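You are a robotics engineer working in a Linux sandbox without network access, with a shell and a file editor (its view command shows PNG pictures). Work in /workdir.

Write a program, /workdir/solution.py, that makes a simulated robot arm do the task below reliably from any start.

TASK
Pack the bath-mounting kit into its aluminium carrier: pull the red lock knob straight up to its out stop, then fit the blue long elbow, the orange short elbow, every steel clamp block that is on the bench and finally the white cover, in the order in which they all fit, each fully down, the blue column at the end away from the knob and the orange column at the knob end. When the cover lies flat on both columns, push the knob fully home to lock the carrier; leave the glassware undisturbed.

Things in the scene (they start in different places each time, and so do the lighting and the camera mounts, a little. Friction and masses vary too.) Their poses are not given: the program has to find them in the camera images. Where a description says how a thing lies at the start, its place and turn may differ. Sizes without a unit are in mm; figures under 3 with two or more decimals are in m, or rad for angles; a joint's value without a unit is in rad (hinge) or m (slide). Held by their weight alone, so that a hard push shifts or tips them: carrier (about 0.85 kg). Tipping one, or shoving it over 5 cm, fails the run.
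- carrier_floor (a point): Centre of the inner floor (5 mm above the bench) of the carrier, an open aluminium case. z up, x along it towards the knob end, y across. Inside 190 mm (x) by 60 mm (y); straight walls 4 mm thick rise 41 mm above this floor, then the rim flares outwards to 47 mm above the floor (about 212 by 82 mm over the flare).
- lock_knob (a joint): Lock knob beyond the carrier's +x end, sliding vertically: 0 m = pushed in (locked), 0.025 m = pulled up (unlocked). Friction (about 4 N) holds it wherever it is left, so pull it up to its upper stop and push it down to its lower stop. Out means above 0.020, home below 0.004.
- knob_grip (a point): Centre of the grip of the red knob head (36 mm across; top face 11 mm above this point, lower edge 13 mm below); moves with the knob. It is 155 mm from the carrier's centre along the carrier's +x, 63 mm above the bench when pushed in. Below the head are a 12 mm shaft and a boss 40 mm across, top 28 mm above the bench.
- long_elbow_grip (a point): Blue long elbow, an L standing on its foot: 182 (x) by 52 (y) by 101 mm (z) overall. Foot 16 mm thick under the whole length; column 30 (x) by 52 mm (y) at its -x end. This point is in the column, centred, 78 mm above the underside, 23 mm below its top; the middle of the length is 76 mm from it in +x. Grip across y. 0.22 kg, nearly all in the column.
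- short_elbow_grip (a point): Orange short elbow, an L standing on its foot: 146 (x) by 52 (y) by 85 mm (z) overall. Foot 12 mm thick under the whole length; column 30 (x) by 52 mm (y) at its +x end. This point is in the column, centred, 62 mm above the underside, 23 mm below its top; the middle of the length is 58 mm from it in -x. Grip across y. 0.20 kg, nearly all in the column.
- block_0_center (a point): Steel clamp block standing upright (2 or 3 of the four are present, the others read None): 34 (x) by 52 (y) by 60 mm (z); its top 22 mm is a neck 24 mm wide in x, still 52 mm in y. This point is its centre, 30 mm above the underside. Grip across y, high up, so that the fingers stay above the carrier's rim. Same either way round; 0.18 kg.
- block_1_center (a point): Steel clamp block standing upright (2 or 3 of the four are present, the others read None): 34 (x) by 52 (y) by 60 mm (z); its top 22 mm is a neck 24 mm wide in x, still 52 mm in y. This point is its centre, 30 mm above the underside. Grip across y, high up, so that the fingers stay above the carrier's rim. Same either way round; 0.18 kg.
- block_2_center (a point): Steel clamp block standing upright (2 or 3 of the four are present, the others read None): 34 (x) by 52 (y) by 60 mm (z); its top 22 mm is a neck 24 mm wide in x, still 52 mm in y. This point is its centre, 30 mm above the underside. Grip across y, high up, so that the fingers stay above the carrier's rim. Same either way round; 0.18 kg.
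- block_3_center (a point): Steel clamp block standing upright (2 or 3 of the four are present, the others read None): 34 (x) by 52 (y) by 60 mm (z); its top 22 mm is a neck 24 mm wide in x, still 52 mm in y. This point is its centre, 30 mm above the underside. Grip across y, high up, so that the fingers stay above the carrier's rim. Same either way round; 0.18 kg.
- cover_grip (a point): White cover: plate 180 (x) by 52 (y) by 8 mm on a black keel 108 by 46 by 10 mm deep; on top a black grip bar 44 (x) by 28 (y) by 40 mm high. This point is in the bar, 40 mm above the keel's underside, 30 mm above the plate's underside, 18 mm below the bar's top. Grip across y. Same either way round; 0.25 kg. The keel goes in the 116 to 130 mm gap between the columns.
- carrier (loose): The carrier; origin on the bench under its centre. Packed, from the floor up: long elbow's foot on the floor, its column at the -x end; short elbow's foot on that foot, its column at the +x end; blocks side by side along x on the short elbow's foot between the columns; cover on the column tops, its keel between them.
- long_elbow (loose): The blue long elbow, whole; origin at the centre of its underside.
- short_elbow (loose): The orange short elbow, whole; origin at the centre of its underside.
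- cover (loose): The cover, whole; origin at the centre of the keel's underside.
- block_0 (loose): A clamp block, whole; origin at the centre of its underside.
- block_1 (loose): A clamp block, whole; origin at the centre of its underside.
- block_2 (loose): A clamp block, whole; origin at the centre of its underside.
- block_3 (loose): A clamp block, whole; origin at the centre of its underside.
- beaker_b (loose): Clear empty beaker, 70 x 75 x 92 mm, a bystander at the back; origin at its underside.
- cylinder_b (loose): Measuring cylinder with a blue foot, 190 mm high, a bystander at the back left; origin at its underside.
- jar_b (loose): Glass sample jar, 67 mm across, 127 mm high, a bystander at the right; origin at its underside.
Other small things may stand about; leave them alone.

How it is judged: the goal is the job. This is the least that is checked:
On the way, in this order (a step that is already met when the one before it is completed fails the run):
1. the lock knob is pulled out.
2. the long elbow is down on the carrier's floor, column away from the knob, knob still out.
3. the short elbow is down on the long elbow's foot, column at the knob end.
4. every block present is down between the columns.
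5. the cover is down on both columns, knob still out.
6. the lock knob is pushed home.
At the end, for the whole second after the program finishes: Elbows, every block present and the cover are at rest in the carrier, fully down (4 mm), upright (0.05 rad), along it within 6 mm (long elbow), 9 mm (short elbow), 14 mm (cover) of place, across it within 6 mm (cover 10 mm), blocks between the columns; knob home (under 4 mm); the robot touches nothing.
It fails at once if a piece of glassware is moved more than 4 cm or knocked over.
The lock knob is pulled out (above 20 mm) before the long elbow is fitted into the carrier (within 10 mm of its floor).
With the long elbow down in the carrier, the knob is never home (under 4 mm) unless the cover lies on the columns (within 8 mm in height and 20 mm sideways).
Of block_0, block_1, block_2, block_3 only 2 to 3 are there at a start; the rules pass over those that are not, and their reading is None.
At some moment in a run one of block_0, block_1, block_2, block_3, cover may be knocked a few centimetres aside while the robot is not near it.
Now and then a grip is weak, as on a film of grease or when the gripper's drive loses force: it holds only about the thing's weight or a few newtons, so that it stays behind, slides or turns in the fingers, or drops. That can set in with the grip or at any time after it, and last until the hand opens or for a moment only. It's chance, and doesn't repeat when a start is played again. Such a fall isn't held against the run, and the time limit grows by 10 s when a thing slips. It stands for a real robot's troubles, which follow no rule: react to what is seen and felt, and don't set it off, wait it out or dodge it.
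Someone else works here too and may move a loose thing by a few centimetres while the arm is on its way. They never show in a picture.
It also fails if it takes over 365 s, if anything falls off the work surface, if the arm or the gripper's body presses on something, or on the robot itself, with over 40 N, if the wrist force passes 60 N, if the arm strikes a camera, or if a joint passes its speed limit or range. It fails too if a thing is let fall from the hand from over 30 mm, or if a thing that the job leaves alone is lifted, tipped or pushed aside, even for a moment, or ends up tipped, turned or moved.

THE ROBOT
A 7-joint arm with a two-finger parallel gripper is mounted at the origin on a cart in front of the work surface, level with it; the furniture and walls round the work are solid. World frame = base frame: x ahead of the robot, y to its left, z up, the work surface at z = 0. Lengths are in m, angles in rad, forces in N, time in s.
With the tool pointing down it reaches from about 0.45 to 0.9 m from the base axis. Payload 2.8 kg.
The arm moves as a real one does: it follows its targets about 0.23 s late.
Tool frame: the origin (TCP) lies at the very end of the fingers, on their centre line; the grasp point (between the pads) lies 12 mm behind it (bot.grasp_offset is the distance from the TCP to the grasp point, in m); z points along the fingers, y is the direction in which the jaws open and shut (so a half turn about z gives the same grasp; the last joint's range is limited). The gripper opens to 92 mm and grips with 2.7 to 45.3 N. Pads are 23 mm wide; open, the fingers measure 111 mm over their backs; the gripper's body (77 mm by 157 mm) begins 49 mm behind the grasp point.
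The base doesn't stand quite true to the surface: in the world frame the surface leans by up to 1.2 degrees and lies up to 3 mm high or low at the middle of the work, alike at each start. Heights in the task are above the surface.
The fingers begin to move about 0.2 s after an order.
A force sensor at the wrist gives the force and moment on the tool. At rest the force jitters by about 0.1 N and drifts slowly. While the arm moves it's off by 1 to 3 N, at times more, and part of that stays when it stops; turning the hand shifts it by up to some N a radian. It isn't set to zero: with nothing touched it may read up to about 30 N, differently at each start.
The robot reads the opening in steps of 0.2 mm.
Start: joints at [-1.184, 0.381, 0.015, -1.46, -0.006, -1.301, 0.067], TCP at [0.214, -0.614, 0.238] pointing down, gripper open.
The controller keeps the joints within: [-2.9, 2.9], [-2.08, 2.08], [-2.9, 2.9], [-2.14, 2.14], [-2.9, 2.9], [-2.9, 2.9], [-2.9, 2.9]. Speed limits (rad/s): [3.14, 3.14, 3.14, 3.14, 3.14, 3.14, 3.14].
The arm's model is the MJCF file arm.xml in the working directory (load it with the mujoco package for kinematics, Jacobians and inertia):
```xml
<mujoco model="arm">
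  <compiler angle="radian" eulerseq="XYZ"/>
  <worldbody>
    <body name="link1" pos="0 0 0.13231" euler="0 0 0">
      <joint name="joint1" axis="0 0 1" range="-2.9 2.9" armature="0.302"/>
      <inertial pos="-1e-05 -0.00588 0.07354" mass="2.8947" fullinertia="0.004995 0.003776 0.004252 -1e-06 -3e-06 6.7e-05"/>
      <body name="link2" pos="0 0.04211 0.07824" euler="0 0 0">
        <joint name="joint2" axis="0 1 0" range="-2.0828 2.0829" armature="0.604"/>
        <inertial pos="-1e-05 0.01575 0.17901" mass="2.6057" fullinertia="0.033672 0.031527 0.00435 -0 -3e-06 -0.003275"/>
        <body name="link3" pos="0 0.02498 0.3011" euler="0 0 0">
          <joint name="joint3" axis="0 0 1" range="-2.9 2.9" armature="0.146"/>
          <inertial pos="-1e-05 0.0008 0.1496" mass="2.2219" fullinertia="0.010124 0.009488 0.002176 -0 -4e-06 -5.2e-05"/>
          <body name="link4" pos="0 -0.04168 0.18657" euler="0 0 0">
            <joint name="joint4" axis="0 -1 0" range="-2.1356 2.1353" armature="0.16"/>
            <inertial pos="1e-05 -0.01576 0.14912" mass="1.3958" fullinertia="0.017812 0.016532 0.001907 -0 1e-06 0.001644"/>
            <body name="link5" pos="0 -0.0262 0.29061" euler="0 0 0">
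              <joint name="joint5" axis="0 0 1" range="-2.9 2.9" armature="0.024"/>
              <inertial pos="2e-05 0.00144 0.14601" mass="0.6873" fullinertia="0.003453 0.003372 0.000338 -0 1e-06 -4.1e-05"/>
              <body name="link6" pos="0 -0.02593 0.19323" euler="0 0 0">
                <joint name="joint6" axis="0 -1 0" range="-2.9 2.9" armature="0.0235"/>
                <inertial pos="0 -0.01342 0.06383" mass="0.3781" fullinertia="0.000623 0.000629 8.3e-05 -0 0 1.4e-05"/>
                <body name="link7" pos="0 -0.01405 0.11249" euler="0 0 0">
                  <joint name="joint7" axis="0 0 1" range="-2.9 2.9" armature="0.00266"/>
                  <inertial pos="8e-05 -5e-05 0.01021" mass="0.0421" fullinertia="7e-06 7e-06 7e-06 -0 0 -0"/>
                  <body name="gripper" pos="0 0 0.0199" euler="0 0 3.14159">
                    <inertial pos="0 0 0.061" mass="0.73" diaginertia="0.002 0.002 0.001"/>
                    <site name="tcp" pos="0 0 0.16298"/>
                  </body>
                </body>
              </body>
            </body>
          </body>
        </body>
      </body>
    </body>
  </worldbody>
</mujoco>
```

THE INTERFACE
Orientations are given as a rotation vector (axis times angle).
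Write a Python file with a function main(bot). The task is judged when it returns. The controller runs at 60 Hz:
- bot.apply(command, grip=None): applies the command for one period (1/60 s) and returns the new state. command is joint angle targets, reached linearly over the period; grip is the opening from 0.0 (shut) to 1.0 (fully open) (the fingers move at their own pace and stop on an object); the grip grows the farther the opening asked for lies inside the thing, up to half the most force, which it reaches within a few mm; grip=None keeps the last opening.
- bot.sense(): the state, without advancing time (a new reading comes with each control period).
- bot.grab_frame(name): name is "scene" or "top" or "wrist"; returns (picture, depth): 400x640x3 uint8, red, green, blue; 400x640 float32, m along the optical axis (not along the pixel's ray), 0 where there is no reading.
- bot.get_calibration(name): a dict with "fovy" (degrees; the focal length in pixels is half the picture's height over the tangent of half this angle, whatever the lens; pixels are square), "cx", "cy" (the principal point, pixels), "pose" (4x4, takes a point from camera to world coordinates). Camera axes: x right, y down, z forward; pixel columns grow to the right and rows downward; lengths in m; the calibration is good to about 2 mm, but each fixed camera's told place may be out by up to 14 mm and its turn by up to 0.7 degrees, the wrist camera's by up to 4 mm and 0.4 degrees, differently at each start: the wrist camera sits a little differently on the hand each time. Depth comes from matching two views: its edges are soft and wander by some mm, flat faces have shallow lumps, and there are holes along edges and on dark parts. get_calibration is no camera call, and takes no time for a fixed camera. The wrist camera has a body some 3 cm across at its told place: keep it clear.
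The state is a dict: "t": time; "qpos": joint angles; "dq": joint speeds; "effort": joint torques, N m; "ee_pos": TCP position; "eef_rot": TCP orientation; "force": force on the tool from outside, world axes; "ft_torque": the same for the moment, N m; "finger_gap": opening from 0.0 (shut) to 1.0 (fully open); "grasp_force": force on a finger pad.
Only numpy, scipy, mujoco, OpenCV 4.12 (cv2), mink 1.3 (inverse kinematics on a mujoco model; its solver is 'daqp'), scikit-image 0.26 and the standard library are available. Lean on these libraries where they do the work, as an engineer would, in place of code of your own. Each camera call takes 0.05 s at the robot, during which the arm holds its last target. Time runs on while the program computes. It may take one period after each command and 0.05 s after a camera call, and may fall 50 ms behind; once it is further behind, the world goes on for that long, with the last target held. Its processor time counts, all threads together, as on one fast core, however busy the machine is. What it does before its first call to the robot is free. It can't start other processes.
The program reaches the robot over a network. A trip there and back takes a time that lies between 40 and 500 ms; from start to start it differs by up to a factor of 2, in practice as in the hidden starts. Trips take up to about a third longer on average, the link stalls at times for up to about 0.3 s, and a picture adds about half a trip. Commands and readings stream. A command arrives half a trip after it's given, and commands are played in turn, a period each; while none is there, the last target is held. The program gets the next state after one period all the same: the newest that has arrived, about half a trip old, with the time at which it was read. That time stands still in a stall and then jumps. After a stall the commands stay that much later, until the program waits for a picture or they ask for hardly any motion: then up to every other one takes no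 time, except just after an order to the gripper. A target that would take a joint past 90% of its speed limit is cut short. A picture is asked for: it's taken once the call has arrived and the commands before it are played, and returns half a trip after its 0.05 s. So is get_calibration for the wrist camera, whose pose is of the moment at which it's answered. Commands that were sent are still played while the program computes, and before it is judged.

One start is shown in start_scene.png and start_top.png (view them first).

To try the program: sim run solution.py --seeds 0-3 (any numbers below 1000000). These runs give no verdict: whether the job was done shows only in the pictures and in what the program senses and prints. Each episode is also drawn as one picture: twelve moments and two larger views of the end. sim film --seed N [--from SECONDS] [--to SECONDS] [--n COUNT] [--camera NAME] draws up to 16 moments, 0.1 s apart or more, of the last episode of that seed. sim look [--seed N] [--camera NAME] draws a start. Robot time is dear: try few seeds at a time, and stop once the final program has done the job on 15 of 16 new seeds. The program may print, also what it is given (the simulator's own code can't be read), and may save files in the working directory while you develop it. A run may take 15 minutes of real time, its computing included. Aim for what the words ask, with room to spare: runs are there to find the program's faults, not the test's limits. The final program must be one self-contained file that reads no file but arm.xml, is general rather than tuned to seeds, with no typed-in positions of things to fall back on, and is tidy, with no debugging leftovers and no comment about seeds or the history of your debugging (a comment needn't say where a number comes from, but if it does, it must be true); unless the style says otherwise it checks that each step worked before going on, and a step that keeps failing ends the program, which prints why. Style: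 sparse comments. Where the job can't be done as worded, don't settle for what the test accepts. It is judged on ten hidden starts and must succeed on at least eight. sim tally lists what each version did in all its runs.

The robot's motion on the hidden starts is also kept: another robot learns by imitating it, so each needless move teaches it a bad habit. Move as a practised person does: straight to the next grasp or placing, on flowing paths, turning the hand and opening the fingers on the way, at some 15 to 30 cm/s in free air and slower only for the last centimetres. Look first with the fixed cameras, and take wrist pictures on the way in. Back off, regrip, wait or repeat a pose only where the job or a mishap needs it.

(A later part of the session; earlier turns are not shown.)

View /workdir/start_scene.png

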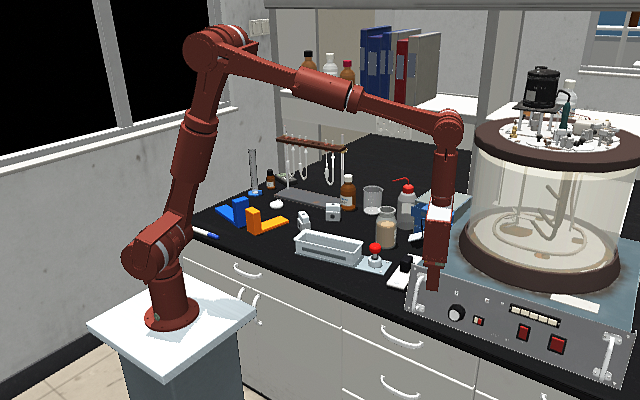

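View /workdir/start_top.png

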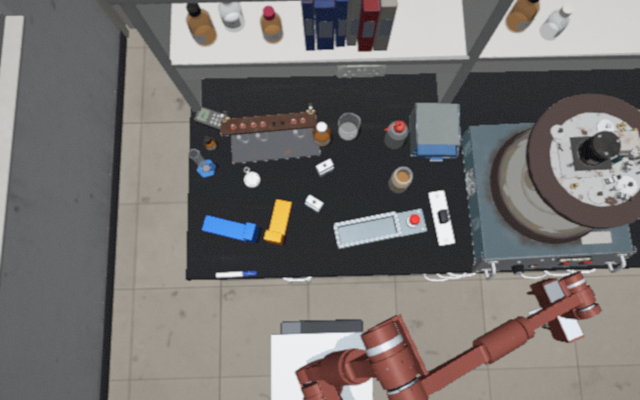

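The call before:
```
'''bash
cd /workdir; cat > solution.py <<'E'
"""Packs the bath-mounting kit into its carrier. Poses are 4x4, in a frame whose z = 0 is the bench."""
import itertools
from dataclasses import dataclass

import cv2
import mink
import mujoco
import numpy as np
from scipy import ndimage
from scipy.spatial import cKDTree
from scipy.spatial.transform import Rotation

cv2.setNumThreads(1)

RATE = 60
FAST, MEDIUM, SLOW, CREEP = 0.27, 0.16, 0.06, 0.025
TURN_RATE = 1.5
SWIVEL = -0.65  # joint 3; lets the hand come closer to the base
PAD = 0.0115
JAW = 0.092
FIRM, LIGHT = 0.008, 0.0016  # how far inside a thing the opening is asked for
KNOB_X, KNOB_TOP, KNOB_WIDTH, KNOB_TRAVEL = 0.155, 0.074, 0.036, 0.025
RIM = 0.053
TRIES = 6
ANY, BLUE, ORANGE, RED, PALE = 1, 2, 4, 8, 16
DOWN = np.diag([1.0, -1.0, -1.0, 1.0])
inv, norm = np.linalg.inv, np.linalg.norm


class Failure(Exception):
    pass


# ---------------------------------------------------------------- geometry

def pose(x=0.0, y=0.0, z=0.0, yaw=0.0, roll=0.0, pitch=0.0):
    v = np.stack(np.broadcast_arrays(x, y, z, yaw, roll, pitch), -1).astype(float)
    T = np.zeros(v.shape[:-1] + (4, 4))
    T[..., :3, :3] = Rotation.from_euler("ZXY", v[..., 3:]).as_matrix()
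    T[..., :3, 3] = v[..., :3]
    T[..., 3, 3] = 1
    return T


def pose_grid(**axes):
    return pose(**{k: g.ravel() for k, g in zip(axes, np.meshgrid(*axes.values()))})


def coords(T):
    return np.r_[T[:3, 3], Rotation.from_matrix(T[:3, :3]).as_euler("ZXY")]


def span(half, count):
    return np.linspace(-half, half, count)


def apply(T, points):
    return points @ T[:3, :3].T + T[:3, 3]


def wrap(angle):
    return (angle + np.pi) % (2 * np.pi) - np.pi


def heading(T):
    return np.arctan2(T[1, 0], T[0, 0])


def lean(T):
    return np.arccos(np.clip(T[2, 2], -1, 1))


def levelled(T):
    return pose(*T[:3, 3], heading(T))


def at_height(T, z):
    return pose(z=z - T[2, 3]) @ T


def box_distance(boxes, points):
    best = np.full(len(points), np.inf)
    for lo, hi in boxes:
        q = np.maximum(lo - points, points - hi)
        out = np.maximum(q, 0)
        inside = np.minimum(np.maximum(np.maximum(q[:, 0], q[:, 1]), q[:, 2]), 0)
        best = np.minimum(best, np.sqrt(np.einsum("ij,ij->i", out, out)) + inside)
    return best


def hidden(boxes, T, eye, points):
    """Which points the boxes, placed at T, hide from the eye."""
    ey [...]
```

                for t in i + np.cumsum(np.linspace(0.9, 0.1, 9)):
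                    self.step([np.interp(t, np.arange(len(path)), column) for column in path.T])
                return False
        return True

    def close(self, width, squeeze):
        """Closes on a thing of that width and tells whether it is between the pads."""
        self.opening = width - squeeze
        return self.hold(1.6, lambda: self.gap < width + 0.002 and self.state["grasp_force"] > 1.0)


def clearance(tool, boxes, points):
    return box_distance(boxes, apply(inv(tool), points)).min(initial=1.0)


def safe_height(tool, bodies, points, margin=0.02):
    """Lowest height of the tool at which the bodies, as (boxes, pose in the tool), pass over the points."""
    frame = pose(*tool[:3, 3], Arm.vector(tool)[3])
    p = apply(inv(at_height(frame, 0)), points)
    height = 0.0
    for boxes, offset in bodies:
        M = inv(frame) @ tool @ offset
        for mid, half in zip(apply(M, boxes.mean(1)), (boxes[:, 1] - boxes[:, 0]) / 2 @ np.abs(M[:3, :3]).T):
            under = (np.abs(p[:, 0] - mid[0]) < half[0] + margin) & (np.abs(p[:, 1] - mid[1]) < half[1] + margin)
            height = max(height, p[under, 2].max(initial=0.02) + 0.03 + half[2] - mid[2])
    return height


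def route(start, goal, bodies, points):
    """Legs of a short path that rises from the start and arches over or bows round what is in the way."""
    a, b = Arm.vector(start), Arm.vector(goal)
    u = np.linspace(0, 1, 15)
    side = np.array([a[1] - b[1], b[0] - a[0]])
    best = None
    for bow in (0, 0.12, -0.12, 0.24, -0.24):
        path = np.linspace(a, b, len(u))
        path[:, :2] += np.outer(4 * u * (1 - u) * bow, side)
        if bow and norm(path[1:-1, :2], axis=1).min() < 0.41:
            continue
        z = np.array([safe_height(pose(*v) @ DOWN, bodies, points) for v in path])
        folded = np.sqrt(np.maximum(0.44 ** 2 - norm(path[:, :2], axis=1) ** 2, 0)) - 0.085
        z = np.maximum(z, folded)
        z[0], z[-1] = max(z[0], a[2]), max(z[-1], b[2])
        for i, j in itertools.combinations(range(len(u)), 2):
            z[i:j] = np.maximum(z[i:j], z[i] + (z[j] - z[i]) * np.arange(j - i) / (j - i))
        path[:, 2] = z
        path = np.vstack([a, path, b])
        length = norm(np.diff(path[:, :3], axis=0), axis=1).sum() + z.max()
        if best is None or length < best[0]:
            best = length, path
        if z.max() < max(z[0], z[-1]) + 0.02:
            break
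    poses = pose(*best[1][1:].T) @ DOWN
    return [(poses[0], MEDIUM)] + [(T, FAST) for T in poses[1:-1]] + [(poses[-1], MEDIUM)]


# ---------------------------------------------------------------- the job

def in_work_area(p):
    return (p[:, 0] > 0.3) & (p[:, 0] < 0.78) & (np.abs(p[:, 1]) < 0.48)


class Job:
    def __init__(self, bot):
        self.arm = Arm(bot)
        self.survey(bot)
        self.camera = WristCamera(self.arm)
        self.knob = 0.0

    # ---- what is where

    def survey(self, bot):
        calibration = bot.get_calibration("top")
        view = View(bot.grab_frame("top"), calibration, calibration["pose"])
        plane, bare = view.bench_plane((0.025, 0.012, 0.008, 0.008))
        if plane is None:
            raise Failure("the top camera doesn't show the bench")
        view.place(inv(plane_frame(*plane)) @ view.camera)
        self.bare = cKDTree(bare[:, :2])

        red = view.points[(view.colours & RED > 0) & (np.abs(view.points[..., 2] - KNOB_TOP) < 0.012)]
        red = thin(red[in_work_area(red)] * [1, 1, 0], 0.012)
        if not len(red):
            raise Failure("the top camera doesn't show the knob")
        turns = pose(yaw=np.arange(0, 2 * np.pi, 0.05)) @ pose(x=-KNOB_X)
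        rough = view.best(CARRIER, (pose(*red.T)[:, None] @ turns).reshape(-1, 4, 4), 0.01, 3)
        self.carrier = view.settle(CARRIER, rough, 0.008)

        def off_carrier(p):
            return in_work_area(p) & (box_distance(CARRIER.boxes, apply(inv(self.carrier), p)) > 0.012)

        self.parts = []
        for shape, fewest, most in ((LONG, 1, 1), (SHORT, 1, 1), (BLOCK, 2, 3), (COVER, 1, 1)):
            poses, found = view.standing(shape, off_carrier, 0.009), []
            while len(poses) and len(found) < most:
                T = view.settle(shape, poses[0], 0.007)
                if view.score(shape, T[None], 0.008)[0] > 0.4 and (shape is not BLOCK or self.alone(view, T)):
                    found.append(Part(shape, T))
                poses = poses[norm(poses[:, :2, 3] - poses[0, :2, 3], axis=1) > 0.035]
            if len(found) < fewest:
                raise Failure(f"the top camera shows too few of: {shape.name}")
            self.parts += found

        p = view.points[view.solid(0.08) & (view.points[..., 2] > 0.013)].astype(float)
        p = p[(p[:, 0] > 0.3) & (p[:, 0] < 0.95) & (np.abs(p[:, 1] + 0.1) < 0.65)]
        p = p[(p[:, 0] > 0.37) | (p[:, 2] < 0.2)]  # leaves out the robot's own wrist
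        for shape, T in [(CARRIER, self.carrier)] + [(part.shape, part.pose) for part in self.parts]:
            p = p[~hidden(shape.boxes + [[-0.012], [0.012]], T, view.camera[:3, 3],
                          p + 0.03 * (p - view.camera[:3, 3]))]
        self.clutter = thin(p, 0.012)

    @staticmethod
    def alone(view, T):
        """Tells a block from a piece of something larger."""
        p = view.points[view.points[..., 2] > 0.04]
        p = p[np.abs(p[:, :2] - T[:2, 3]).max(1) < 0.06] * [1, 1, 0]
        distance = box_distance(BLOCK.boxes, apply(inv(T), p))
        return ((distance > 0.008) & (distance < 0.02)).sum() < 0.35 * (distance < 0.008).sum()

    def knob_pose(self):
        return self.carrier @ pose(KNOB_X, 0, KNOB_TOP + self.knob)

    def obstacles(self, without=None, spread=0.0):
        """Points on everything in the way; loose parts are spread out, as they may have been moved."""
        clouds = [self.clutter, apply(self.carrier, CARRIER.skin)]
        if without is not KNOB:
            clouds.append(apply(self.knob_pose(), KNOB.skin))
        for part in self.parts:
            if part is without:
                continue
            p = apply(part.pose if part.seat is None else self.carrier @ part.seat, part.shape.skin)
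            clouds.append(p)
            if spread and part.seat is None:
                p = thin(p[p[:, 2] > p[:, 2].max() - 0.004], 0.015)
                clouds += [apply(T, p) for T in pose_grid(x=span(spread, 2), y=span(spread, 2))]
        return np.vstack(clouds)

    def nearby(self, T, without, view=None):
        """Obstacle points round a place, with what a wrist picture adds to them."""
        p = self.obstacles(without)
        if view is not None:
            seen = view.points[::2, ::2][(view.solid(0.006) & (view.points[..., 2] > 0.008))[::2, ::2]]
            seen = thin(seen[norm(seen[:, :2] - T[:2, 3], axis=1) < 0.25].astype(float), 0.005)
            shape = KNOB if without is KNOB else without.shape
            seen = seen[box_distance(shape.boxes, apply(inv(T), seen)) > 0.006]
            hand = box_distance(hand_boxes(self.arm.opening), apply(inv(self.arm.pose), seen))
            p = np.vstack([p, seen[hand > 0.015]])
        return p[norm(p[:, :2] - T[:2, 3], axis=1) < 0.2 + p[:, 2]]

    def sight_carrier(self, view, reach=0.05):
        T = view.refine(CARRIER, self.carrier, (0, 1, 2, 5))
        if view.shows(CARRIER, T, 0.15):
            moves = pose(x=span(reach, 21))
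        else:
            count = 2 * round(reach / 0.008) + 1
            T, moves = self.carrier, pose_grid(x=span(reach, count), y=span(reach, count), yaw=span(0.35, 11))
        other = view.settle(CARRIER, view.best(CARRIER, T @ moves, 0.006, 3), 0.003)
        T = view.best(CARRIER, np.array([T, view.refine(CARRIER, other, (0, 1, 2, 5))]), 0.002)
        if not view.shows(CARRIER, T, 0.1):
            return False
        self.carrier = T
        return True

    def sight_knob(self, view):
        p = view.points[(view.colours & RED > 0) & view.solid(0.004)]
        p = apply(inv(self.carrier), p) - [KNOB_X, 0, KNOB_TOP]
        z = p[(norm(p[:, :2], axis=1) < 0.011) & (p[:, 2] > -0.006) & (p[:, 2] < 0.035), 2]
        if len(z) > 30:
            self.knob = float(np.median(z))
        return len(z) > 30

    def unexplained(self, p, part):
        """Which points belong neither to the carrier nor to another part."""
        free = box_distance(CARRIER.boxes, apply(inv(self.carrier), p)) > 0.004
        for other in self.parts:
            if other is not part and other.shape.colour == part.shape.colour:
                T, margin = (other.pose, 0.01) if other.seat is None else (self.carrier @ other.seat, 0.003)
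                free &= box_distance(other.shape.boxes, apply(inv(T), p)) > margin
        return free

    def sight_standing(self, view, part, reach=0.09):
        shape = part.shape
        expected = apply(part.pose, np.array(shape.grip))[:2]
        poses = view.standing(shape, lambda p: (norm(p[:, :2] - expected, axis=1) < reach)
                              & self.unexplained(p, part), 0.005)
        for _ in range(3):
            if not len(poses):
                break
            T = view.refine(shape, view.settle(shape, poses[0], 0.003), (0, 1, 2, 5))
            if view.shows(shape, T, 0.45):
                return T
            poses = poses[norm(poses[:, :2, 3] - poses[0, :2, 3], axis=1) > 0.02]
        return None

    def sight_tumbled(self, view, part):
        mask = (view.colours & part.shape.colour > 0) & view.solid(0.008)
        mask &= (view.points[..., 2] > 0.005) & (view.points[..., 2] < 0.2)
        p = view.points[mask]
        hand = box_distance(hand_boxes(self.arm.opening), apply(inv(self.arm.pose), p))
        mask[mask] = self.unexplained(p, part) & (hand > 0.004) & in_work_area(p)
        if not mask.any():
            return None
        cells = tuple(((view.points[mask] - view.points[mask].min(0)) / 0.005).astype(int).T)
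        grid = np.zeros([c.max() + 1 for c in cells], bool)
        grid[cells] = True
        if part.shape is not BLOCK:
            grid = ndimage.binary_dilation(grid, iterations=1 if part.shape is COVER else 5)
        labels = np.zeros(mask.shape, int)
        labels[mask] = ndimage.label(grid, np.ones((3, 3, 3)))[0][cells]
        blobs = [labels == i for i in np.flatnonzero(np.bincount(labels[mask]) > 300)]
        blobs.sort(key=lambda blob: norm(view.points[blob].mean(0)[:2] - part.pose[:2, 3]))
        size = norm(np.ptp(part.shape.skin, axis=0))
        for blob in [b for b in blobs if np.ptp(view.points[b], axis=0).max() < 1.6 * size][:4]:
            T = view.tumbled(part.shape, blob)
            if T is not None:
                return levelled(T) if lean(T) < 0.03 else T
        return None

    def sight(self, view, part):
        T = self.sight_standing(view, part) if lean(part.pose) < 0.03 and part.pose[2, 3] < 0.004 else None
        if T is None:
            T = self.sight_tumbled(view, part)
        part.lost = T is None
        if T is not None:
            part.pose = T
        return T is not None

    def sight_held(self, view, part, grip):
        """The part's pose in the tool frame, allowing for sliding and turning between the pads."""
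        expected = inv(grip.tool)
        slips = pose_grid(x=span(0.012, 5), z=np.arange(-0.01, 0.036, 0.005), pitch=span(1.2, 25))
        poses = self.arm.pose @ pose(z=-PAD) @ slips @ pose(z=PAD) @ expected
        fits = [view.refine(part.shape, T) for T in (self.arm.pose @ expected, view.best(part.shape, poses, 0.004, 3))]
        T = view.best(part.shape, np.array(fits), 0.002)
        return inv(self.arm.pose) @ T if view.shows(part.shape, T, 0.12) else None

    def search(self, part):
        """Looks for a part from higher up: where it was last, then along the bench."""
        x, y = part.pose[:2, 3]
        for place in [(x, y)] + sorted([(0.52, -0.25), (0.52, 0.0), (0.52, 0.25)], key=lambda p: abs(p[1] - y)):
            bearing = np.arctan2(place[1], place[0])
            yaw = bearing + np.clip(Arm.vector(self.arm.pose)[3] - bearing, -2.4, 2.4)
            self.travel(pose(*place, 0.24, yaw) @ DOWN, JAW, part)
            view = self.camera.look()
            self.sight_carrier(view)
            if self.sight(view, part):
                return
        raise Failure(f"the {part.shape.name} can't be found")

    # ---- moving about

    def legs_to(self, goal, without=None, load=None):
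        bodies = [(hand_boxes(self.arm.opening), np.eye(4))] + ([load] if load else [])
        start = self.arm.pose
        p = self.obstacles(without, 0.025)
        if not load and isinstance(without, Part) and not without.lost:
            p = np.vstack([p, apply(without.pose, without.shape.skin)])
        ends = np.array([start[:2, 3], goal[:2, 3]])
        p = p[((p[:, :2] > ends.min(0) - 0.22) & (p[:, :2] < ends.max(0) + 0.22)).all(1) & (p[:, 2] > 0.02)]
        p = p[np.argsort(-p[:, 2])]
        p = p[np.unique(np.floor(p[:, :2] / 0.01) @ [1000, 1], return_index=True)[1]]
        return route(start, goal, bodies, p)

    def travel(self, goal, opening, target=None):
        legs = self.legs_to(goal, target)
        legs[1] += (opening,)
        self.arm.move(legs)

    def descend(self, tool, opening, depth):
        """Lines up clear of a thing that reaches `depth` into the hand, and slides the fingers over it."""
        back = -apply(inv(tool), self.arm.pose[:3, 3])[2]
        aside = norm(apply(inv(tool), self.arm.pose[:3, 3])[:2])
        clear = tool @ pose(z=-min(max(back, depth + 0.02), depth + 0.025 + aside / 2))
        self.arm.opening = opening
        self.arm.move([(clear, MEDIUM), (tool @ pose(z=-0.012), 0.12), (tool, SLOW)])

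    def release(self, width):
        """Lets go, and takes a picture while the fingers open."""
        self.arm.opening = width + 0.014
        view = self.camera.look(0.1)
        self.arm.hold(1.0, lambda: self.arm.gap > width + 0.003)
        return view

    # ---- the knob

    def knob_grip(self, view=None):
        top = self.knob_pose()
        points = self.nearby(top, KNOB, view)
        boxes, now = hand_boxes(KNOB_WIDTH + 0.024), Arm.vector(self.arm.pose)[3]
        options = []
        for yaw, depth in itertools.product(np.arange(24) * np.pi / 12, (0.021, 0.015)):
            tool = top @ pose(z=-depth, yaw=yaw) @ DOWN
            if Arm.can_turn_to(tool):
                options.append((abs(Arm.vector(tool)[3] - now) + abs(np.sin(yaw)) + (depth < 0.02), tool))
        best = np.inf, None
        for cost, tool in sorted(options, key=lambda o: o[0]):
            if cost < best[0]:
                room = clearance(pose(z=-self.knob) @ tool, boxes, points)
                cost += 300 * max(0.015 - room, 0)
                if room > 0.002 and cost < best[0]:
                    best = cost, tool
        if best[1] is None:
            raise Failure("there is no room for the hand at the knob")
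        return best[1]

    def approach_knob(self):
        first = not self.camera.centred
        self.travel(pose(z=0.07) @ self.knob_grip(), JAW if first else KNOB_WIDTH + 0.03)
        view, before = self.camera.look(), self.carrier
        if not (self.sight_carrier(view, 0.08 if first else 0.05) and self.sight_knob(view)):
            raise Failure("the wrist camera doesn't show the carrier and its knob")
        if first:
            self.register(view, self.carrier[:3, 3] - before[:3, 3])
        return view

    def register(self, view, carrier_shift):
        """Takes out the top camera's offset, by the things that the wrist camera sees as well."""
        shifts = [carrier_shift]
        for part in sorted(self.parts, key=lambda p: norm(p.pose[:2, 3] - view.camera[:2, 3]))[:3]:
            T = self.sight_standing(view, part, 0.06)
            if T is not None:
                shifts.append(T[:3, 3] - part.pose[:3, 3])
        shift = pose(*np.clip(np.median(shifts, axis=0)[:2], -0.035, 0.035))
        self.clutter = apply(shift, self.clutter)
        self.bare = cKDTree(self.bare.data + shift[:2, 3])
        for part in self.parts:
            part.pose = shift @ part.pose

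    def set_knob(self, goal, view):
        tool = self.knob_grip(view)
        self.descend(tool, KNOB_WIDTH + 0.024, 0.021)
        hold = inv(self.knob_pose()) @ tool
        for _ in range(TRIES):
            if self.arm.close(KNOB_WIDTH, FIRM if goal else LIGHT):
                stroke = goal - self.knob + (0.0005 if goal else -0.0015)
                start = self.arm.pose
                self.arm.move([(pose(z=0.8 * stroke) @ start, SLOW), (pose(z=stroke) @ start, CREEP)])
                self.arm.hold(0.15)
            view = self.release(KNOB_WIDTH)
            self.sight_carrier(view)
            if self.sight_knob(view) and abs(self.knob - goal) < 0.002:
                return
            print(f"the knob stands at {self.knob * 1000:.0f} mm; gripping it again")
            self.arm.move([(self.knob_pose() @ hold, SLOW)])
        raise Failure("the knob doesn't reach its stop")

    # ---- the parts

    def column_faces(self):
        return self.parts[0].seat[0, 3] - 0.061, self.parts[1].seat[0, 3] + 0.043

    def slot(self, part):
        """Where the part belongs, in the carrier's frame."""
        if part.shape is LONG:
            return pose(-0.0005, 0, 0.005)
        if part.shape is SHORT:
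            return pose((self.parts[0].seat[0, 3] + 0.012 + 0.022) / 2 + 0.001, 0, 0.021)
        lo, hi = self.column_faces()
        if part.shape is COVER:
            return pose((lo + hi) / 2, 0, 0.096)
        blocks = [p for p in self.parts if p.shape is BLOCK]
        lo = max([lo] + [p.seat[0, 3] + 0.017 for p in blocks if p.seat is not None])
        left = sum(p.seat is None for p in blocks)
        return pose(lo + (hi - lo - 0.034 * left) / (left + 1) + 0.017, 0, 0.033)

    def seated(self, part, T):
        """Whether a part at T is fully down in its place and leaves room for the rest."""
        seat, slot = inv(self.carrier) @ T, self.slot(part)
        turn = abs(heading(seat))
        turn = min(turn, np.pi - turn) if part.shape.two_way else turn
        limits = {LONG: (0.005, 0.005), SHORT: (0.007, 0.005), BLOCK: (0.005, 0.005), COVER: (0.008, 0.006)}
        return ((np.abs(seat[:3, 3] - slot[:3, 3]) < (*limits[part.shape], 0.003)).all()
                and lean(seat) < 0.04 and turn < 0.12)

    def placing(self, part, held):
        """The tool pose, with the least turning, that puts a part held thus into its slot."""
        turns = (0, np.pi) if part.shape.two_way else (0,)
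        tools = [self.carrier @ self.slot(part) @ pose(yaw=turn) @ inv(held) for turn in turns]
        start = Arm.vector(part.pose @ inv(held))[3]
        return min(tools, key=lambda T: abs(Arm.vector(T)[3] - start) + 10 * (not Arm.can_turn_to(T)))

    def grip_options(self, part):
        shape, now = part.shape, Arm.vector(self.arm.pose)[3]
        options = []
        for quarter, pitch in itertools.product(range(4), np.radians(np.arange(-135, 136, 15))):
            if abs(pitch) > lean(part.pose) + 0.6:
                continue
            grip = pose(*shape.grip, yaw=quarter * np.pi / 2, pitch=pitch) @ DOWN @ pose(z=PAD)
            tool = part.pose @ grip
            slant = lean(tool @ DOWN)
            if slant > 0.95 or abs(tool[2, 1]) > 0.7 or not Arm.can_turn_to(tool):
                continue
            yaw = Arm.vector(tool)[3]
            direct = quarter % 2 == 0 and abs(pitch) < (0.1 if shape is BLOCK else 0.3)
            cost = 0.8 * abs(yaw - now) + 4 * (slant + abs(pitch)) + 6 * (slant ** 2 + pitch ** 2)
            cost += abs(Arm.vector(self.placing(part, inv(grip)))[3] - yaw) if direct else 14
            for (spare, tight), back in itertools.product(((0.028, 0), (0.016, 0.5), (0.008, 1.5)), (0, 0.008, 0.015)):
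                width = shape.widths[quarter % 2]
                options.append((cost + tight + 150 * back, Grip(grip @ pose(z=-back), width, width + spare, direct)))
        return sorted(options, key=lambda o: o[0])

    def choose_grip(self, part, view=None):
        points = self.nearby(part.pose, part, view)
        best = np.inf, None
        for cost, grip in self.grip_options(part):
            if cost >= best[0]:
                break
            tool, boxes = part.pose @ grip.tool, hand_boxes(grip.opening)
            fingers, body = clearance(tool, boxes[:2], points), clearance(tool, boxes[2:], points)
            cost += 600 * max(0.006 - fingers, 0) + 500 * max(0.012 - body, 0)
            if cost >= best[0] or fingers < 0.0015 or body < 0.003 or self.lowest(tool, boxes) < 0.004:
                continue
            if clearance(grip.tool, boxes, part.shape.skin) < 0.003:
                continue
            if lean(tool @ DOWN) < 0.1 or self.arm.can_follow(tool @ pose(z=-0.06), tool):
                best = cost, grip
        return best[1]

    @staticmethod
    def lowest(T, boxes):
        return (apply(T, boxes.mean(1))[:, 2] - (boxes[:, 1] - boxes[:, 0]) / 2 @ np.abs(T[2, :3])).min()

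    def hover(self, part, grip):
        """The pose on the way in from which the part is looked at."""
        if grip is None:
            tool = pose(*part.pose[:3, 3], np.arctan2(part.pose[1, 3], part.pose[0, 3])) @ DOWN
        else:
            tool = pose(*Arm.vector(part.pose @ grip.tool)[:4]) @ DOWN
        top = apply(part.pose, part.shape.skin)[:, 2].max()
        floor = safe_height(tool, [(hand_boxes(JAW), np.eye(4))], self.obstacles(part, 0.025))
        return at_height(tool, max(top + 0.05, floor))

    def pick(self, part):
        """Finds the part and closes the hand on it. Returns the grip, or None."""
        if part.lost:
            self.search(part)
        grip = self.choose_grip(part)
        self.travel(self.hover(part, grip), 0.08, part)
        view = self.camera.look()
        if not self.sight(view, part):
            print(f"the {part.shape.name} isn't where it was")
            return None
        grip = self.choose_grip(part, view)
        if grip is None:
            raise Failure(f"the hand can't get at the {part.shape.name}")
        tool = part.pose @ grip.tool
        change = Arm.vector(tool) - Arm.vector(self.arm.pose)
        if norm(change[:2]) > 0.07 or norm(change[3:]) > 0.7:
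            self.travel(tool @ pose(z=-0.07), grip.opening, part)
        self.descend(tool, grip.opening, part.shape.top - part.shape.grip[2] + PAD)
        if self.arm.close(grip.width, FIRM):
            return grip
        print(f"the fingers missed the {part.shape.name}")
        self.back_out(grip)
        return None

    def back_out(self, grip):
        self.arm.opening = grip.opening
        self.arm.hold(0.4)
        self.arm.move([(self.arm.pose @ pose(z=-0.06), MEDIUM)])

    def dropped(self, grip):
        return self.arm.gap < grip.width - 0.004

    def carry(self, part, grip, legs):
        """Follows the legs with the part in hand; False, with the part marked lost, if it leaves the hand."""
        if self.arm.move(legs, lambda: self.dropped(grip)):
            part.pose = self.arm.pose @ inv(grip.tool)
            return True
        print(f"the {part.shape.name} slipped out of the hand")
        part.pose = pose(*self.arm.position - self.arm.pose[:3, 3]) @ self.arm.pose @ inv(grip.tool)
        part.lost = True
        return False

    def viewpoint(self, part, held, tool):
        """A pose on the way to the slot from which the rim shows past the hand and its load."""
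        bodies = [(hand_boxes(part.shape.widths[0]), np.eye(4)), (part.shape.boxes, held)]
        points = self.obstacles(part, 0.025)
        points = points[norm(points[:, :2] - tool[:2, 3], axis=1) < 0.32]
        above = at_height(tool, safe_height(tool, bodies, points))
        rim = apply(self.carrier, CARRIER.rim * [0.95, 0.85, 0.93])
        ends = (np.abs(CARRIER.rim[:, 0]) > 0.104) & (np.abs(CARRIER.rim[:, 1]) < 0.034)
        packed = [(p.shape.boxes, self.carrier @ p.seat) for p in self.parts if p.seat is not None]
        start, fingers = self.arm.pose[:2, 3], bodies[0][0][:2] + [[-0.003], [0.003]]
        best = np.inf, above
        for T in pose_grid(x=span(0.09, 7), y=span(0.09, 7)) @ above:
            cost = norm(T[:2, 3] - start) + 1.3 * norm(T[:2, 3] - tool[:2, 3])
            if cost > best[0] or norm(T[:2, 3]) < 0.4:
                continue
            camera = T @ self.camera.mount
            x, y, z = apply(inv(camera), rim).T
            seen = (np.abs(x) < 1.1 * z) & (y > -0.68 * z) & (y < 0.38 * z)
            for boxes, place in packed + [(fingers, T), (part.shape.boxes + [[-0.003], [0.003]], T @ held)]:
                seen &= ~hidden(boxes, place, camera[:3, 3], rim)
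            cost += 0.3 * max(1 - seen[ends].sum() / 6, 0) + 0.3 * max(1 - seen[~ends].sum() / 30, 0)
            if cost < best[0]:
                height = max(safe_height(T, bodies, points), above[2, 3])
                cost += 2 * (height - above[2, 3])
                if cost < best[0]:
                    best = cost, at_height(T, height)
        return best[1]

    def lower(self, part, grip, legs, tool):
        """Lowers the part with a light grip, which slides rather than presses. False if it is stopped short."""
        arm, forces = self.arm, []
        rest = arm.state["force"]

        def blocked():
            forces.append(arm.state["force"] - rest)
            return norm(np.median(forces[-5:], axis=0)) > 7 and arm.position[2] > tool[2, 3] + 0.005

        legs[-1] += (min(arm.gap, grip.width + 0.001) - LIGHT,)
        legs += [(pose(z=0.005) @ tool, SLOW), (pose(z=-0.0005) @ tool, CREEP)]
        if not arm.move(legs, blocked):
            return False
        arm.hold(1.0, lambda: blocked() or arm.position[2] < tool[2, 3] + 0.002)
        return not blocked()

    def insert(self, part, grip):
        """Takes the gripped part to its slot and lets go of it there."""
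        arm, shape, held = self.arm, part.shape, inv(grip.tool)
        for _ in range(3):
            viewpoint = self.viewpoint(part, held, self.placing(part, held))
            if not self.carry(part, grip, self.legs_to(viewpoint, part, (shape.boxes, held))):
                return
            view = self.camera.look()
            carrier_seen = self.sight_carrier(view)
            held = self.sight_held(view, part, grip)
            if held is None:
                if self.dropped(grip):
                    print(f"the {shape.name} slipped out of the hand")
                    part.lost = True
                    return
                break
            grip.tool, part.pose = inv(held), arm.pose @ held
            tool = self.placing(part, held)
            room = clearance(tool, hand_boxes(grip.width + 0.014), self.nearby(tool, part))
            if not carrier_seen or lean(tool @ DOWN) > 0.45 or room < 0.002:
                break
            entry = (RIM if shape is LONG else 0.106) - self.slot(part)[2, 3]
            legs = [(pose(z=entry + 0.024) @ tool, MEDIUM), (pose(z=entry + 0.008) @ tool, 0.08),
                    (pose(z=max(entry - 0.01, 0.006)) @ tool, SLOW)]
            if self.lower(part, grip, legs, tool):
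                self.check_seat(part, arm.pose @ held, self.release(grip.width))
                return
            print(f"the {shape.name} met something on the way in")
            arm.opening = grip.width - FIRM
        print(f"setting the {shape.name} down for a fresh grip")
        self.set_down(part, grip)

    def check_seat(self, part, expected, view):
        self.sight_carrier(view)
        T = view.refine(part.shape, expected)
        part.pose = T
        if not view.shows(part.shape, T, 0.12):
            part.lost = True
        elif self.seated(part, T):
            part.seat = inv(self.carrier) @ T
        if part.seat is None:
            print(f"the {part.shape.name} isn't down in its place")

    def free_spot(self, part, grip):
        """A tool pose that stands the held part on clear bench, as upright as this grip allows."""
        shape, arm = part.shape, self.arm
        points = self.obstacles(part)
        tree = cKDTree(points[:, :2])
        attitude = np.eye(4)
        if lean(grip.tool @ DOWN) > 1.4:
            attitude[:3, :3] = Rotation.from_rotvec(
                np.sign(coords(grip.tool @ DOWN)[5]) * np.pi / 2 * grip.tool[:3, 1]).as_matrix()
        attitude = pose(*-apply(attitude, np.array(shape.grip))[:2], -self.lowest(attitude, shape.boxes)) @ attitude
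        spots = pose_grid(x=np.arange(0.44, 0.69, 0.03), y=span(0.36, 25), yaw=np.arange(12) * np.pi / 6) @ attitude
        outline = thin(shape.skin, 0.03)
        feet = (outline @ spots[:, :2, :3].transpose(0, 2, 1) + spots[:, None, :2, 3])
        room = tree.query(feet, distance_upper_bound=0.05)[0].min(1).clip(max=0.05)
        spots, feet, room = spots[room > 0.02], feet[room > 0.02], room[room > 0.02]
        front = np.percentile(self.bare.data[self.bare.data[:, 0] > 0.25, 0], 0.5)
        now = Arm.vector(arm.pose)
        options = []
        for spot, foot, free in zip(spots, feet, room):
            tool = spot @ grip.tool
            if foot[:, 0].min() > front + 0.03 and Arm.can_turn_to(tool):
                change = Arm.vector(tool) - now
                options.append((norm(change[:2]) + 0.1 * norm(change[3:]) - 8 * free, tool))
        boxes = hand_boxes(grip.opening)
        for _, tool in sorted(options, key=lambda o: o[0])[:400]:
            if (self.lowest(tool, boxes) > 0.003
                    and min(clearance(T, boxes, points) for T in (tool, tool @ pose(z=-0.06))) > 0.012
                    and arm.can_follow(pose(z=0.1) @ tool, tool, tool @ pose(z=-0.06))):
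                return tool
        raise Failure(f"there is no room to set the {shape.name} down")

    def set_down(self, part, grip):
        tool = self.free_spot(part, grip)
        legs = self.legs_to(pose(z=0.05) @ tool, part, (part.shape.boxes, inv(grip.tool)))
        if not self.carry(part, grip, legs):
            return
        spot = tool @ inv(grip.tool)
        held = self.sight_held(self.camera.look(), part, grip)
        if held is not None:
            grip.tool = inv(held)
            if self.lowest(spot @ grip.tool, hand_boxes(grip.opening)) > 0.003 and self.arm.can_follow(spot @ grip.tool):
                tool = spot @ grip.tool
            else:
                tool = pose(z=max(-self.lowest(tool @ held, part.shape.boxes), 0)) @ tool
        self.lower(part, grip, [(pose(z=0.03) @ tool, MEDIUM), (pose(z=0.015) @ tool, SLOW)], tool)
        part.pose = spot
        self.back_out(grip)

    def pack(self, part):
        for _ in range(TRIES):
            if part.lost:
                self.search(part)
                if self.seated(part, part.pose):
                    part.seat = inv(self.carrier) @ part.pose
            grip = self.pick(part) if part.seat is None else None
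            if grip and grip.direct:
                self.insert(part, grip)
            elif grip:
                self.set_down(part, grip)
            if part.seat is not None:
                print(f"{part.shape.name} packed")
                return
        raise Failure(f"the {part.shape.name} isn't packed after {TRIES} tries")

    def run(self):
        self.set_knob(KNOB_TRAVEL, self.approach_knob())
        print("knob out")
        for shape in (LONG, SHORT, BLOCK, COVER):
            while waiting := [p for p in self.parts if p.shape is shape and p.seat is None]:
                self.pack(min(waiting, key=lambda p: norm(p.pose[:2, 3] - self.arm.pose[:2, 3])))
        self.set_knob(0.0, self.approach_knob())
        self.arm.move([(pose(z=0.06) @ self.arm.pose, MEDIUM)])
        print("knob home: the kit is packed and locked")


def main(bot):
    try:
        Job(bot).run()
    except Failure as reason:
        print(f"stopped: {reason}")
E
cat > off.py <<'E'
import pickle,time,numpy as np,cv2,solution as S
class B:
    def __init__(s,o): s.o=o
    def sense(s): return s.o['s']
    def get_calibration(s,n): return s.o[n][0]
    def grab_frame(s,n): return s.o[n][1][0]
ims=[]
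for i in range(12):
    o=pickle.load(open(f'd/s{i}.pkl','rb'));t=time.process_time();j=S.Job(B(o));print(i,'%.2f'%(time.process_time()-t),len(j.parts),len(j.clutter),S.coords(j.carrier).round(3))
    im=np.zeros((330,620,3),'u1')
    def d(p,c):
        for x,y,z in p: cv2.circle(im,(int((.55-y)*500),int((.95-x)*500)),1,c or (0,int(min(255,60+z*1000)),0),-1)
    d(j.clutter,None);d(S.apply(j.carrier,S.CARRIER.skin),(128,128,128))
    for p in j.parts:d(S.apply(p.pose,p.shape.skin),{S.LONG:(255,100,0),S.SHORT:(0,150,255),S.BLOCK:(255,0,255),S.COVER:(255,255,255)}[p.shape])
    ims.append(im)
cv2.imwrite('a.png',np.vstack([np.hstack(ims[i:i+3]) for i in range(0,12,3)]))
for r in(.42,.5,.6,.75):
  for z in(.05,.25):
    print(r,z,j.arm.solve(np.array([.6,.3,-.6,-1.9,.2,-.9,0]),S.pose(r,0,z)@S.DOWN,S.SWIVEL,30).round(2))
print([len(s.samples) for s in(S.LONG,S.SHORT,S.BLOCK,S.COVER,S.CARRIER)])
E
OMP_NUM_THREADS=1 OPENBLAS_NUM_THREADS=1 python off.py
```

View /workdir/a.png

```text
0 0.40 5 7112 [ 0.564 -0.145  0.    -1.733  0.     0.   ]
Traceback (most recent call last):
  File "/workdir/off.py", line 9, in <module>
    o=pickle.load(open(f'd/s{i}.pkl','rb'));t=time.process_time();j=S.Job(B(o));print(i,'%.2f'%(time.process_time()-t),len(j.parts),len(j.clutter),S.coords(j.carrier).round(3))
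                                                                    ~~~~~^^^^^^
  File "/workdir/solution.py", line 608, in __init__
    self.survey(bot)
    ~~~~~~~~~~~^^^^^
  File "/workdir/solution.py", line 643, in survey
    raise Failure(f"the top camera shows too few of: {shape.name}")
solution.Failure: the top camera shows too few of: block
```

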